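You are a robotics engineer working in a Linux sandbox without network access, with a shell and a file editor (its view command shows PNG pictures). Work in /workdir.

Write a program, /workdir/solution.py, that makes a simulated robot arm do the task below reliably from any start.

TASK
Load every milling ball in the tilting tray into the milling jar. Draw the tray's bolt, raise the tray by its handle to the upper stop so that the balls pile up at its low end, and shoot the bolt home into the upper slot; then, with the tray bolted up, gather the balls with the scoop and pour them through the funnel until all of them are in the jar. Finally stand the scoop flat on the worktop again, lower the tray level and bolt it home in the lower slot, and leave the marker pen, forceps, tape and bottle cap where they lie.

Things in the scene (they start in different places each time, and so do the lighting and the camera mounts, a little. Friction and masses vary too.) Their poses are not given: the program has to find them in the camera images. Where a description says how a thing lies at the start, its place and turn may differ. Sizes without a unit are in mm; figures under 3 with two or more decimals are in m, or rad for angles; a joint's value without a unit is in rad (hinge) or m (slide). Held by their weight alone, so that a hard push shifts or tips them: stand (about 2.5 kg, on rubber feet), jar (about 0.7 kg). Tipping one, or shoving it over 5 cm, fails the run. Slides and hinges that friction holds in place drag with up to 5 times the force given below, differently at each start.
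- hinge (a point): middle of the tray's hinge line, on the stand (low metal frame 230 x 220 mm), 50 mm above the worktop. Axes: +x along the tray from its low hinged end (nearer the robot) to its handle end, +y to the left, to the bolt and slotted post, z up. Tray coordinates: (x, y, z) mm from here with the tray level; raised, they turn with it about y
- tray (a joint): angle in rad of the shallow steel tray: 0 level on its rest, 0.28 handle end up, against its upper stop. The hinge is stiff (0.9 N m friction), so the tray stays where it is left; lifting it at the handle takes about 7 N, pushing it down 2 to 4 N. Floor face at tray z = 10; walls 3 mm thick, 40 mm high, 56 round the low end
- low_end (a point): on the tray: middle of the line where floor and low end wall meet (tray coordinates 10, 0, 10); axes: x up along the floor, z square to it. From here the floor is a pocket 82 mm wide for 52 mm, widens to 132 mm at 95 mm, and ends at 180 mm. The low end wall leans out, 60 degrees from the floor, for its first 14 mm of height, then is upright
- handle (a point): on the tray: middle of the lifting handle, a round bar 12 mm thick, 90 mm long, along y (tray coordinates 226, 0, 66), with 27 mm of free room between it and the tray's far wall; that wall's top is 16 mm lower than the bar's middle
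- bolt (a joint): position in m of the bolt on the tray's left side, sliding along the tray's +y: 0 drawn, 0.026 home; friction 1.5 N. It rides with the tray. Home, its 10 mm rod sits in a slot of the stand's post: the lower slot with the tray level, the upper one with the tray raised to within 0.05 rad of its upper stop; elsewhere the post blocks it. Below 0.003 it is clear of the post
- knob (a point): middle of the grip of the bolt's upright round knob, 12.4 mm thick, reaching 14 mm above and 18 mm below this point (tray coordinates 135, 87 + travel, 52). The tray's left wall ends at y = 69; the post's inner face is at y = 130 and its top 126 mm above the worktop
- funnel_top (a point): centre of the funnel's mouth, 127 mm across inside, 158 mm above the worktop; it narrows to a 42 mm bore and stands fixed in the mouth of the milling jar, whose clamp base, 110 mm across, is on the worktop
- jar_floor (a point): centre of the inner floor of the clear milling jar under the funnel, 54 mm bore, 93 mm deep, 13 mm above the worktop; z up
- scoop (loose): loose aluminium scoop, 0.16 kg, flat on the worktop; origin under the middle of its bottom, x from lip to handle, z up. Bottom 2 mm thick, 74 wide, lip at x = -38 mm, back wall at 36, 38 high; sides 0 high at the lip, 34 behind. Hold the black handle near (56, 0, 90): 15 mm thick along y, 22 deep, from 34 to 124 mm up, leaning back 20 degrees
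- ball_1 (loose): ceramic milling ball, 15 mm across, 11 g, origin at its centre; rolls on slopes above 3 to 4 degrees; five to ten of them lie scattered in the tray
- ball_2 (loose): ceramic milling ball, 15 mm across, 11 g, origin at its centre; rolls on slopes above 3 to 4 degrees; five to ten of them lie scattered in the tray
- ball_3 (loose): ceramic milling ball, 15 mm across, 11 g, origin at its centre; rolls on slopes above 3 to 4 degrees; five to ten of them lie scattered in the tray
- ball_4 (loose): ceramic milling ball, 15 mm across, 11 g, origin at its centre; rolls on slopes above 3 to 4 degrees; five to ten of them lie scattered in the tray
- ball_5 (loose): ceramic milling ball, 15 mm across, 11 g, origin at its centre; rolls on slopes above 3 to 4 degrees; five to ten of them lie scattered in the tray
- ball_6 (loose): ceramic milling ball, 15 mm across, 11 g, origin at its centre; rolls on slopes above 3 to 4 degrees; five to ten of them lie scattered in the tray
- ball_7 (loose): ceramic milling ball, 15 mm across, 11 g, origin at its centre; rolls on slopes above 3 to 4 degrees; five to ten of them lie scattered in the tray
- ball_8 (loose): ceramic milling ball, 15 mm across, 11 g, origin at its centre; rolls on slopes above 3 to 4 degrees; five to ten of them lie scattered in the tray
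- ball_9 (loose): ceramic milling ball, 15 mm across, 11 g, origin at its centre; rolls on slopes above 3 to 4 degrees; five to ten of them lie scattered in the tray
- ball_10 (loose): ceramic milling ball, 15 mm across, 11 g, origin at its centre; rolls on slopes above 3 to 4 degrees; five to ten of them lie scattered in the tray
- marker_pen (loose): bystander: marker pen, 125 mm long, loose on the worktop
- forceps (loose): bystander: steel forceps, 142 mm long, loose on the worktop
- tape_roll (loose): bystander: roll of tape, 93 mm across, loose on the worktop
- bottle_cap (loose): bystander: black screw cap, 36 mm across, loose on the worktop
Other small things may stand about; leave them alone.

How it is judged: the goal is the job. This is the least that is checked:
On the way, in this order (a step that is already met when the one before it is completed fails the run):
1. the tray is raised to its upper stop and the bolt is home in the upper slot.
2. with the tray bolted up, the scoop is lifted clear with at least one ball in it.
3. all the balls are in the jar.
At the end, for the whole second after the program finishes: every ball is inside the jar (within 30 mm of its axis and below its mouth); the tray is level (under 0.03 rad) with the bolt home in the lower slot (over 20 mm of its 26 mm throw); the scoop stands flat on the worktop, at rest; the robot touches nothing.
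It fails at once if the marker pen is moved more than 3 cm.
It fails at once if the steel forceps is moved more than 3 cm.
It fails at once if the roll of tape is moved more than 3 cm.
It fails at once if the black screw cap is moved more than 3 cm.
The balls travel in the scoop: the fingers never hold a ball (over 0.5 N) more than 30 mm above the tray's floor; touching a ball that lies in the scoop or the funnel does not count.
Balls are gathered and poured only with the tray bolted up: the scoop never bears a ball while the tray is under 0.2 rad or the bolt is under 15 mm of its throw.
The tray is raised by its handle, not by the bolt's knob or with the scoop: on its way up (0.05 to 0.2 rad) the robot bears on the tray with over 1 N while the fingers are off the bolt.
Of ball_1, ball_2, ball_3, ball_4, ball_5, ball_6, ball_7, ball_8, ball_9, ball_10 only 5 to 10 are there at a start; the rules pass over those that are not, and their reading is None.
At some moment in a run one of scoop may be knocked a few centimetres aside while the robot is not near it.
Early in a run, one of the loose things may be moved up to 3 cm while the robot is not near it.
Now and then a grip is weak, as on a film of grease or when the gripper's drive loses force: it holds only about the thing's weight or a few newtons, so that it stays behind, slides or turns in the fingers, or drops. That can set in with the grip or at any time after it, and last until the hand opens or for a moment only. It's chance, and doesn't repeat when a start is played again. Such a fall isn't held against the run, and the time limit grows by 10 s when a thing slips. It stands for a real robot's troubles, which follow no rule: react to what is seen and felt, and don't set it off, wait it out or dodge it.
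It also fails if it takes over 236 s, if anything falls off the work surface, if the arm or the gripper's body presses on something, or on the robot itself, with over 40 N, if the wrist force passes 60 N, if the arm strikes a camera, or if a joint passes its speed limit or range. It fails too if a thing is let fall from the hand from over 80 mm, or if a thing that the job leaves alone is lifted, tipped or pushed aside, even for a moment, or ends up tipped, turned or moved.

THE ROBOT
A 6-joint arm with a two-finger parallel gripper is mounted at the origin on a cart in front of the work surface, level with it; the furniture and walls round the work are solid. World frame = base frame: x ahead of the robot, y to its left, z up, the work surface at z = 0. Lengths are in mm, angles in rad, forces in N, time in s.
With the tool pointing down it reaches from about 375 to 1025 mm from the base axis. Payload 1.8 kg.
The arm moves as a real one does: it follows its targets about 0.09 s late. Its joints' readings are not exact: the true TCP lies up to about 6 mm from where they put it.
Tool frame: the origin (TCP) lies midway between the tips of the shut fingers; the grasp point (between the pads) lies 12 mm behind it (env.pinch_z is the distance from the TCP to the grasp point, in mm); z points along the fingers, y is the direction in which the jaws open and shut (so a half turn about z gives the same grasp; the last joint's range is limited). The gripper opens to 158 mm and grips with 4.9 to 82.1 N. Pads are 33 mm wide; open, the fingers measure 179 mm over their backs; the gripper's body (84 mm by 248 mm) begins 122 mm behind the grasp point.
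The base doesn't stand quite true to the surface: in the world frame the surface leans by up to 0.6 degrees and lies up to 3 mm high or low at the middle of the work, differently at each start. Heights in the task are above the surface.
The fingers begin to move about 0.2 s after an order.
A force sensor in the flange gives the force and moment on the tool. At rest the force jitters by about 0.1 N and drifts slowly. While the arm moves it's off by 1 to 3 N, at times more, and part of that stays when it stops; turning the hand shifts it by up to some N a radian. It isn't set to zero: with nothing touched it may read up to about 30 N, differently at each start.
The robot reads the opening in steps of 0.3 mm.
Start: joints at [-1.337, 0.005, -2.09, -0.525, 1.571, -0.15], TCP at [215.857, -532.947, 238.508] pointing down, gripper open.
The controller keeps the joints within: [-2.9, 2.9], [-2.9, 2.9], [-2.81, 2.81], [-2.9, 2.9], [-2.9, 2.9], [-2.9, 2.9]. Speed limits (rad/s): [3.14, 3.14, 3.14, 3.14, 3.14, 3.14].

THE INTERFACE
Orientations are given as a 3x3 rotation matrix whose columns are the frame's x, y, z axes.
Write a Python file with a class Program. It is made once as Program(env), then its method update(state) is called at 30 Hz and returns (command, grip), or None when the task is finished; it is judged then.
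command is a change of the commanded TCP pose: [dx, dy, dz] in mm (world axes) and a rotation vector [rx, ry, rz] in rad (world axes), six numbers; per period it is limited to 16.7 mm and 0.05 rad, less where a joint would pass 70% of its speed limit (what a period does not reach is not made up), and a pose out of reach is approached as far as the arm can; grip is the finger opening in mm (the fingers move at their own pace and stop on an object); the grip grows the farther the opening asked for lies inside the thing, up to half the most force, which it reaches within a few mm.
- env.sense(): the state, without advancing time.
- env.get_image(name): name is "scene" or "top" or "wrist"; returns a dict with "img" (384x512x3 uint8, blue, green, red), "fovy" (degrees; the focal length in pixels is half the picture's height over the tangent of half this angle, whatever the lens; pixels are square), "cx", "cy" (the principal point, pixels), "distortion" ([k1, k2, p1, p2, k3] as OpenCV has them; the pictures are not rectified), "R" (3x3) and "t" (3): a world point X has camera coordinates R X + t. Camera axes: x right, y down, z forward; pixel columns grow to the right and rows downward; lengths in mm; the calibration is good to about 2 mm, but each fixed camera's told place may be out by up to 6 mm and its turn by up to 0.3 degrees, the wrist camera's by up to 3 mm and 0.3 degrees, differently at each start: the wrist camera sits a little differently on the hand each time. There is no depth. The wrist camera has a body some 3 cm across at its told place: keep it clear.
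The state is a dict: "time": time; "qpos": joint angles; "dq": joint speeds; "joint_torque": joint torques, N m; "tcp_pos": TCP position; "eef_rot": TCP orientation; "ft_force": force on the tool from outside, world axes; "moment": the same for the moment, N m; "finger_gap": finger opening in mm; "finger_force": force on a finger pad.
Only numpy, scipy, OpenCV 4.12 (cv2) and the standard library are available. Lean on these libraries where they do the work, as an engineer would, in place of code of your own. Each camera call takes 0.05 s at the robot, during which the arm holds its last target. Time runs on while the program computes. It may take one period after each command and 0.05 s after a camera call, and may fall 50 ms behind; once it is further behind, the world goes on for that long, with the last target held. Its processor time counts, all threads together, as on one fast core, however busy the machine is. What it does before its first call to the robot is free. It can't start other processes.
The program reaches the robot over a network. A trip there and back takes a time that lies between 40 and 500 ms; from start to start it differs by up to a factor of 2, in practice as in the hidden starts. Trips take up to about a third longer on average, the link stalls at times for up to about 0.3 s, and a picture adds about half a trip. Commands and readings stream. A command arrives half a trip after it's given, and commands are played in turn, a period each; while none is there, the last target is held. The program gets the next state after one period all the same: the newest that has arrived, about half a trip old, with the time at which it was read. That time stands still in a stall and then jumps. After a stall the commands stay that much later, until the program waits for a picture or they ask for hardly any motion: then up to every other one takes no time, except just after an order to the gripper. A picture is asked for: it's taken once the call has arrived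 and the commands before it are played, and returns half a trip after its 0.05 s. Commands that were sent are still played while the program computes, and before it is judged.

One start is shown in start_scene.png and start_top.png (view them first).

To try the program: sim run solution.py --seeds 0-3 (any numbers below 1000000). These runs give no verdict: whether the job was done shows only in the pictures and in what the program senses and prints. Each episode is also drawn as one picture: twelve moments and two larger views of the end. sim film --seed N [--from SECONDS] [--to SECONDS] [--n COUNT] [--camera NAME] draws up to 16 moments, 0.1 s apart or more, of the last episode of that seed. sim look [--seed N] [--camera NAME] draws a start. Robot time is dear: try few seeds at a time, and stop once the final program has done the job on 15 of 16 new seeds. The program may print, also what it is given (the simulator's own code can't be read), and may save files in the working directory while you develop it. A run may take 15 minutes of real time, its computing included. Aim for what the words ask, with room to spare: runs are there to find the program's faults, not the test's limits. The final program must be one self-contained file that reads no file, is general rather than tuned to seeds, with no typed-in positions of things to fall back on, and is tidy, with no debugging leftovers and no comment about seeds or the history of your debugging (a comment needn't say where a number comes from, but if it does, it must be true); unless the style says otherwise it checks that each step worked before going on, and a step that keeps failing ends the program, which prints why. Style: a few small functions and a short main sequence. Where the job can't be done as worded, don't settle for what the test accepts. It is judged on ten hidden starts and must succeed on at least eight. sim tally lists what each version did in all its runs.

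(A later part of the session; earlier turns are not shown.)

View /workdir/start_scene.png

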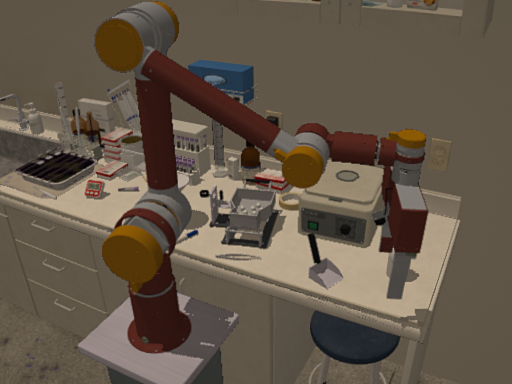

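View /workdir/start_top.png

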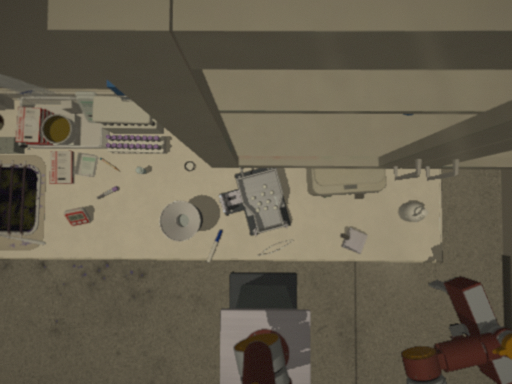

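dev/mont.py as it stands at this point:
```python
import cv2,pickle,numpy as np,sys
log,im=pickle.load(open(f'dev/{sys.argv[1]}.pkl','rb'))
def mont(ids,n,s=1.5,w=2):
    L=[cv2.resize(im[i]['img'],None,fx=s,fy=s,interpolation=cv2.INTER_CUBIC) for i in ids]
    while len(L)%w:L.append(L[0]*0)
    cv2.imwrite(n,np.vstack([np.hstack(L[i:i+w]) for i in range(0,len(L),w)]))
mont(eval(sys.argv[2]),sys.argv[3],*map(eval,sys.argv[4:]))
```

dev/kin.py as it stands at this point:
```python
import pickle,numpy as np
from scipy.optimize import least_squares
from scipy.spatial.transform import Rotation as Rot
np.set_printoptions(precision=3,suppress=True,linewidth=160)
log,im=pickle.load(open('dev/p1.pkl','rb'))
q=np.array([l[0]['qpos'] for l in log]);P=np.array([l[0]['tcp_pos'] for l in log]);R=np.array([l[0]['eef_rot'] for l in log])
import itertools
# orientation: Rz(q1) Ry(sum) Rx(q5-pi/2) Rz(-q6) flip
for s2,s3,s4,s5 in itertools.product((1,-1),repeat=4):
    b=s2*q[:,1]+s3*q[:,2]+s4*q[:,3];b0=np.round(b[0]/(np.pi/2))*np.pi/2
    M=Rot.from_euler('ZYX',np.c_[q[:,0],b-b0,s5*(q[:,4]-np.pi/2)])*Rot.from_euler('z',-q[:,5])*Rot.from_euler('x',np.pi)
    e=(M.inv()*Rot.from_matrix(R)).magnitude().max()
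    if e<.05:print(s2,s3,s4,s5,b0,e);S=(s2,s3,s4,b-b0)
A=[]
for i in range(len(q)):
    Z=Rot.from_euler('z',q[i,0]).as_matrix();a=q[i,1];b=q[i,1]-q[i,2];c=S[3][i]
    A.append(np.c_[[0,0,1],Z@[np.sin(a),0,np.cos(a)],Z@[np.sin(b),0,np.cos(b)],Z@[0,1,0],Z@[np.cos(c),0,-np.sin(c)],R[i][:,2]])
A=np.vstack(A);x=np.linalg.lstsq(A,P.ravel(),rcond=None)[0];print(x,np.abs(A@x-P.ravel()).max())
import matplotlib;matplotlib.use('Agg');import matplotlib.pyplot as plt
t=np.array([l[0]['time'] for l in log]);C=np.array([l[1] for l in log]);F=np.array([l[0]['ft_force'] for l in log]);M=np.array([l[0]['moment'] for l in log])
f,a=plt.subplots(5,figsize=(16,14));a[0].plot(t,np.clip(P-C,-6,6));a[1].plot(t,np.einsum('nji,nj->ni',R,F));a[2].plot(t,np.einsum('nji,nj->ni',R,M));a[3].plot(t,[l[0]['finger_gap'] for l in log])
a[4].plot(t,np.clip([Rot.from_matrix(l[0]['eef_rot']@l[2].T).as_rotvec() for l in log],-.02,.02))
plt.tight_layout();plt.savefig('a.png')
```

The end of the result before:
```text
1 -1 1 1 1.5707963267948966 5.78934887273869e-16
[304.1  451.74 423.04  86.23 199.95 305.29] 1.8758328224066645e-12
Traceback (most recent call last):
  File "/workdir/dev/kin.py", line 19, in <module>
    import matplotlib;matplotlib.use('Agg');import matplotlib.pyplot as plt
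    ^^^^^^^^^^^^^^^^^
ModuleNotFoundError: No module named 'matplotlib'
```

```bash
cd /workdir; cat > dev/plot.py <<'E'
import pickle,numpy as np,cv2,sys
from scipy.spatial.transform import Rotation as Rot
def plot(t,series,name,W=1600,H=220):
    out=[]
    for lab,Y in series:
        Y=np.array(Y,float).reshape(len(t),-1);im=np.full((H,W,3),255,np.uint8);lo,hi=Y.min(),Y.max()+1e-9
        X=lambda v:60+(v-t[0])/(t[-1]-t[0])*(W-70)
        for v in np.linspace(lo,hi,6):
            y=int(H-15-(v-lo)/(hi-lo)*(H-30));cv2.line(im,(60,y),(W,y),(225,)*3);cv2.putText(im,'%.3g'%v,(0,y+4),0,.4,(0,0,0))
        st=max(1,int((t[-1]-t[0])/30))
        for v in range(int(t[0])+1,int(t[-1])+1,st):cv2.line(im,(int(X(v)),0),(int(X(v)),H),(225,)*3);cv2.putText(im,str(v),(int(X(v)),H-2),0,.4,(0,0,0))
        for k in range(Y.shape[1]):cv2.polylines(im,[np.c_[X(t),H-15-(Y[:,k]-lo)/(hi-lo)*(H-30)].astype(np.int32)],0,[(0,0,220),(0,160,0),(220,0,0)][k],1,16)
        cv2.putText(im,lab,(70,12),0,.5,(0,0,0));out.append(im)
    cv2.imwrite(name,np.vstack(out))
if __name__=='__main__':
    log=pickle.load(open(f'dev/{sys.argv[1]}.pkl','rb'))[0]
    if len(sys.argv)>3:log=[l for l in log if float(sys.argv[2])<l[0]['time']<float(sys.argv[3])]
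    g=lambda k:np.array([l[0][k] for l in log]);R=g('eef_rot');C=np.array([l[1] for l in log])
    plot(g('time'),[('pos',g('tcp_pos')-g('tcp_pos')[0]),('err',np.clip(g('tcp_pos')-C,-6,6)),('roterr',np.clip([Rot.from_matrix(l[0]['eef_rot']@l[2].T).as_rotvec() for l in log],-.02,.02)),('Ftool',np.einsum('nji,nj->ni',R,g('ft_force'))-R[0].T@g('ft_force')[0]),('Mtool',np.einsum('nji,nj->ni',R,g('moment'))-R[0].T@g('moment')[0]),('gap,ff',np.c_[g('finger_gap'),g('finger_force')])],'a.png')
E
python3 dev/plot.py p1; python3 -c "
import cv2,pickle,numpy as np
log,im=pickle.load(open('dev/p1.pkl','rb'))
def cr(i,x,y,w=110):return cv2.resize((255*(im[i]['img'][y:y+w,x:x+w]/255.)**.6).astype('uint8'),None,fx=5,fy=5,interpolation=cv2.INTER_CUBIC)
cv2.imwrite('b.png',np.vstack([np.hstack([cr(16,180,120),cr(17,200,120),cr(13,350,105)]),np.hstack([cr(10,190,120),cr(8,100,190),cr(20,210,190)])]))"
```

View /workdir/a.png

View /workdir/b.png

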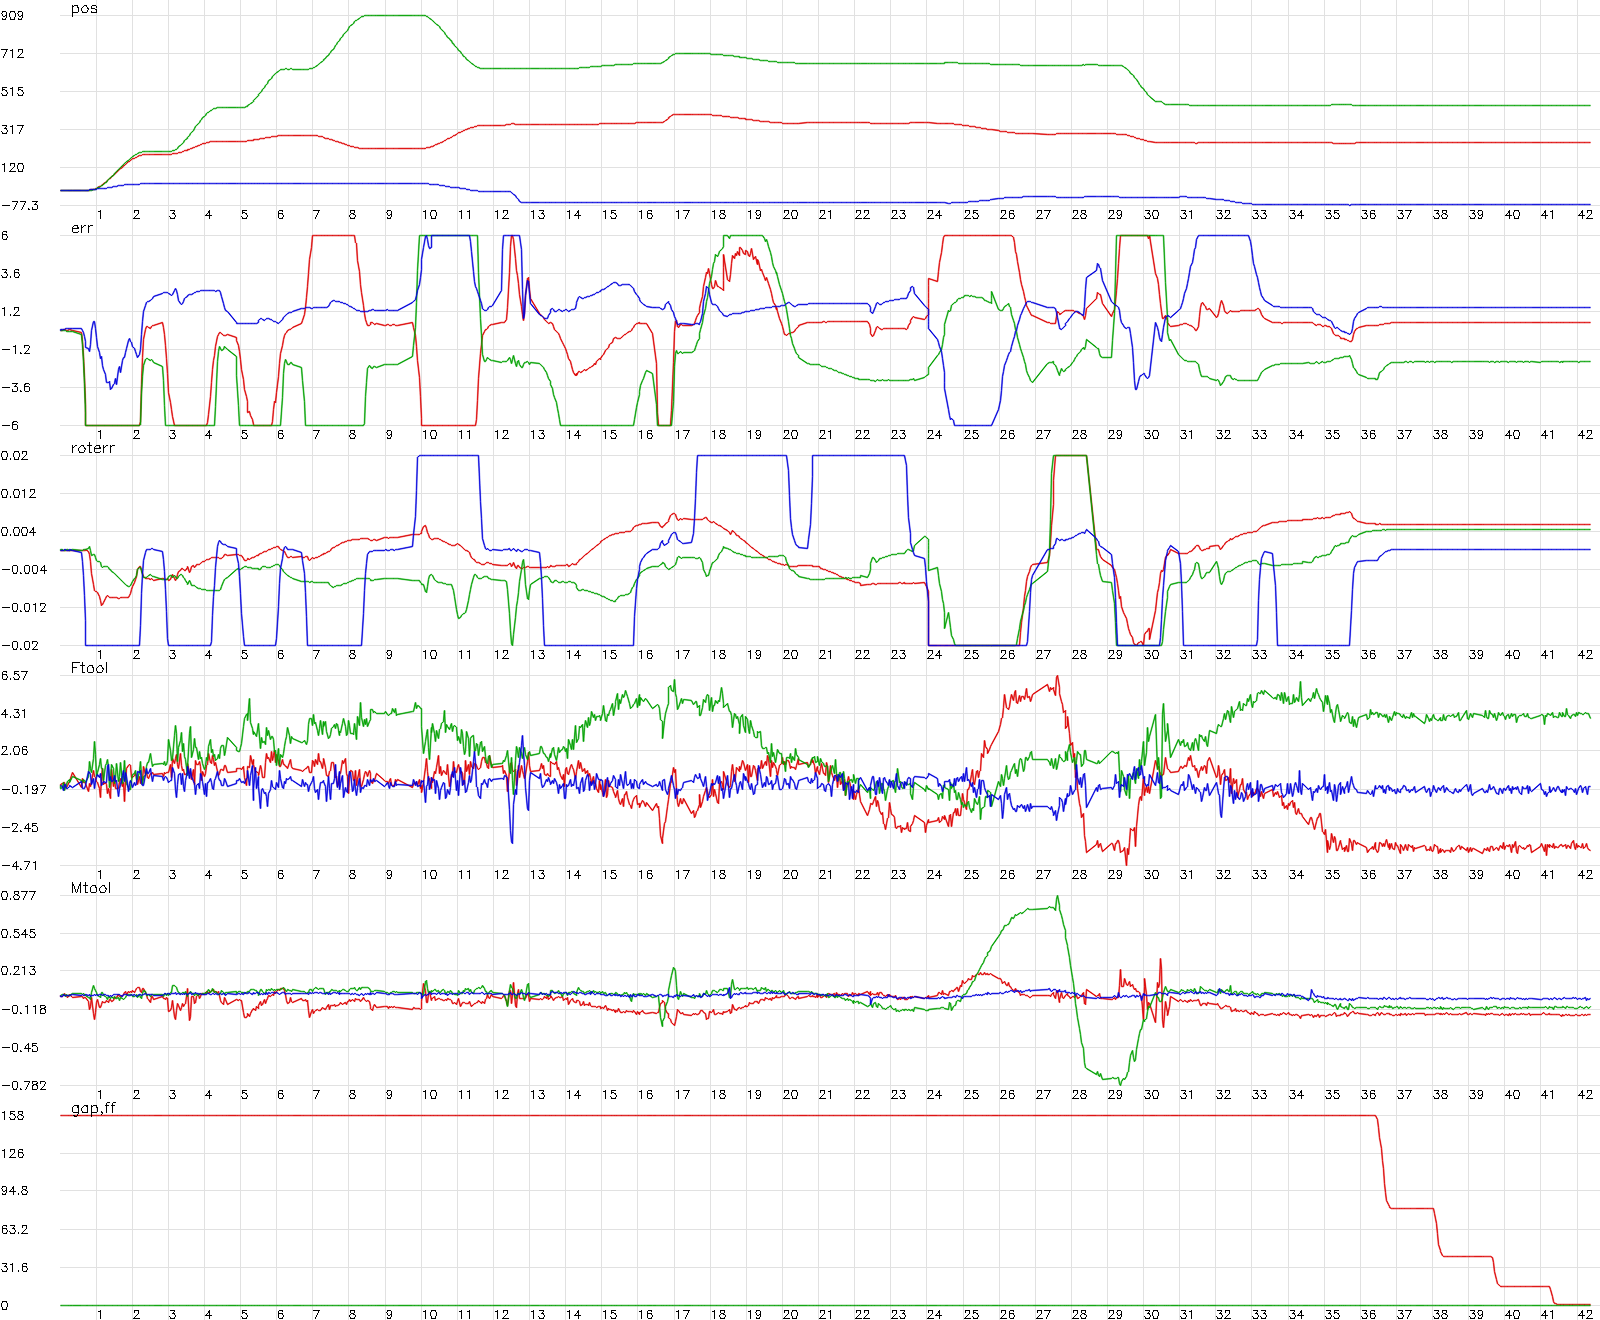

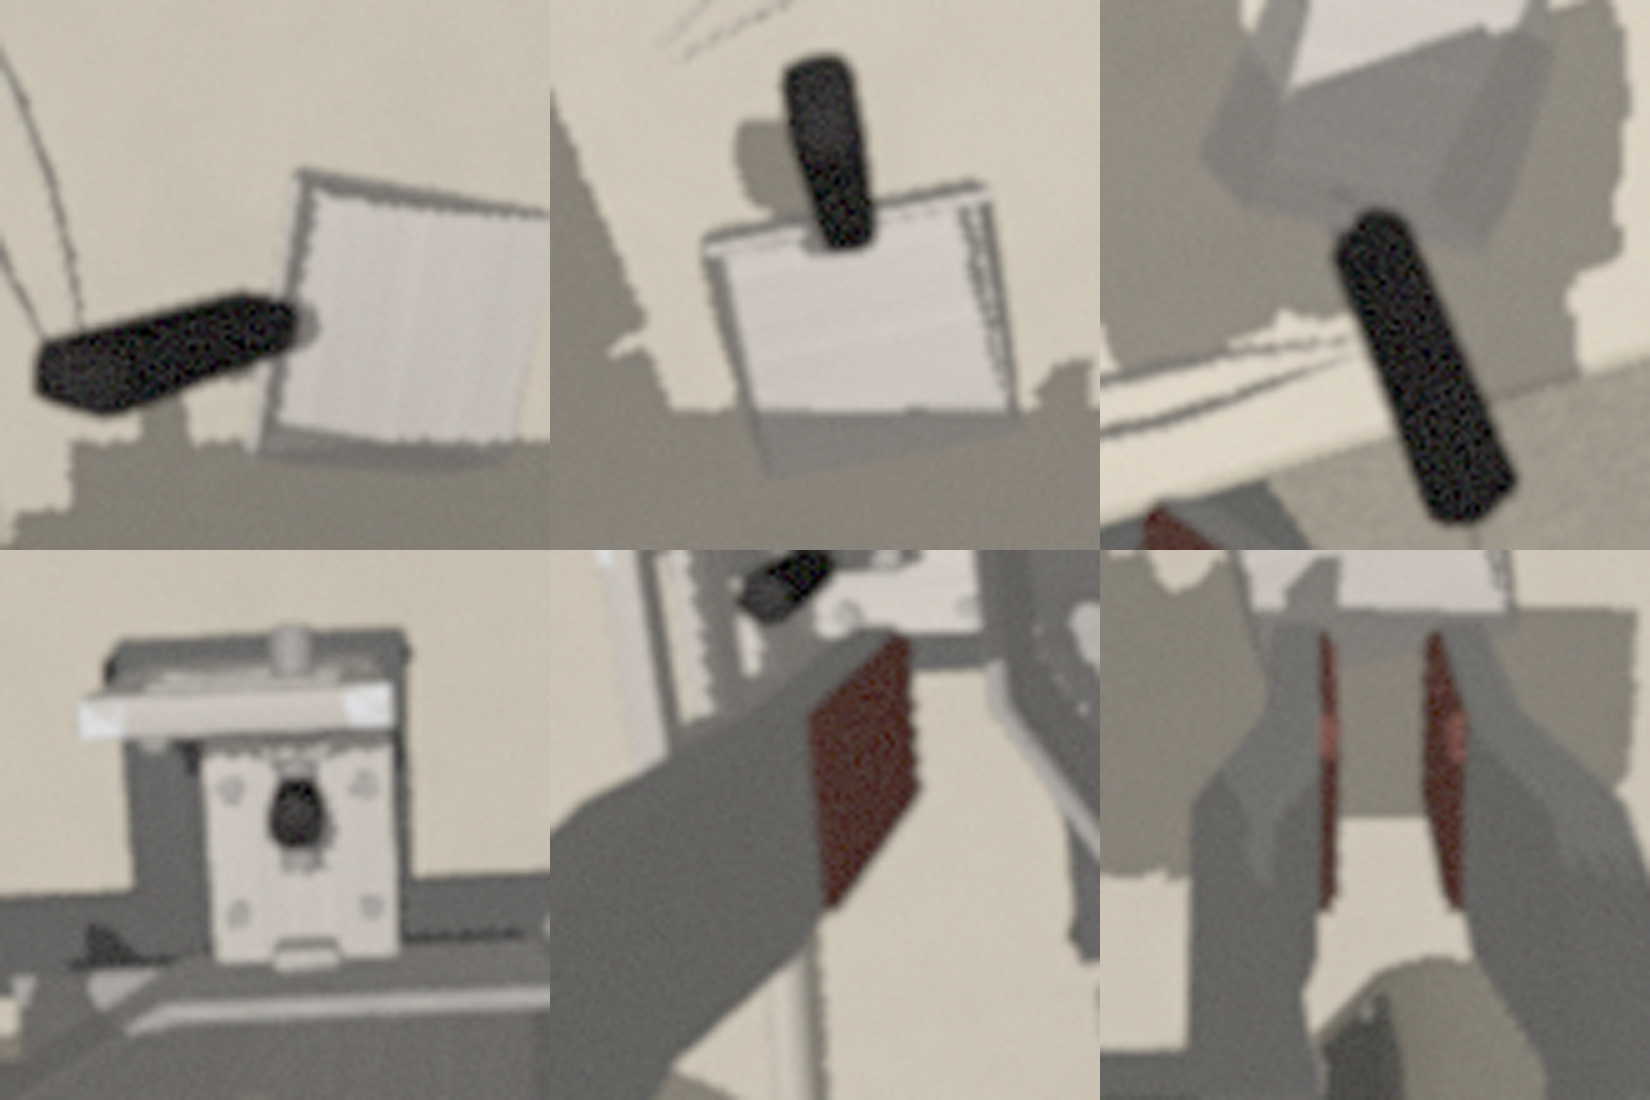

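```bash
cd /workdir; cat > dev/v0.py <<'E'
import pickle,numpy as np,cv2
from scipy.spatial.transform import Rotation as Rot
np.set_printoptions(precision=2,suppress=True,linewidth=160)
log,im=pickle.load(open('dev/p1.pkl','rb'))
def proj(c,X):
    f=192/np.tan(np.radians(c['fovy'])/2);P=X@c['R'].T+c['t'];p=P[:,:2]/P[:,2:];return p*(1+c['distortion'][0]*(p**2).sum(1,keepdims=True))*f+[c['cx'],c['cy']]
out=[]
for i in(8,18,21):
    c=im[i];R=c['st']['eef_rot'];p=c['st']['tcp_pos'];g=c['st']['finger_gap']
    print(R.T@(-c['R'].T@c['t']-p))
    I=cv2.resize((255*(c['img']/255.)**.6).astype('uint8'),None,fx=4,fy=4,interpolation=cv2.INTER_CUBIC)
    for s in(1,-1):
        X=np.array([[16.5,s*g/2,0],[-16.5,s*g/2,0],[-16.5,s*g/2,-40],[16.5,s*g/2,-40]])@R.T+p
        cv2.polylines(I,[((proj(c,X)+.5)*4-.5).round().astype(np.int32)],1,(0,255,0),1)
    out.append(I[760:1260])
cv2.imwrite('a.png',np.vstack(out))
c=im[8]['img'];print(c[102:105,230:234].reshape(-1,3).mean(0),c[230:235,160:165].reshape(-1,3).mean(0),c[255:260,110:115].reshape(-1,3).mean(0),c[165:170,270:275].reshape(-1,3).mean(0),c[60:65,270:275].reshape(-1,3).mean(0),c[60:70,270:280].reshape(-1,3).std(0),c[176:179,234:237].reshape(-1,3).mean(0),c[231:235,250:254].reshape(-1,3).mean(0))
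print(c[90:112,250,1])
E
python3 dev/v0.py; for s in $(seq 6 29); do sim look --seed $s --camera top; done | tail -1; python3 -c "
import cv2,numpy as np
im=[cv2.imread(f'pics/look_{i}.png')[130:280,70:454] for i in range(14,38)]
cv2.imwrite('b.png',cv2.resize(np.vstack([np.hstack(im[i:i+4]) for i in range(0,24,4)]),None,fx=1.3,fy=1.3))"
```

View /workdir/a.png

View /workdir/b.png

```text
[  77.15  -10.35 -227.17]
[  76.87  -10.23 -226.55]
[  76.87  -10.23 -226.55]
[21.08 21.67 23.08] [14.28 17.56 34.  ] [50.   52.4  52.88] [59.76 62.64 64.44] [142.4  162.2  173.28] [1.37 1.35 1.43] [71.56 79.78 83.33] [121.88 136.69 142.06]
[165 163 165 156 136  91  40  12  18  18  19  29  23  18  14  12  22  73 123 158 163 168]
picture: /workdir/pics/look_37.png
```

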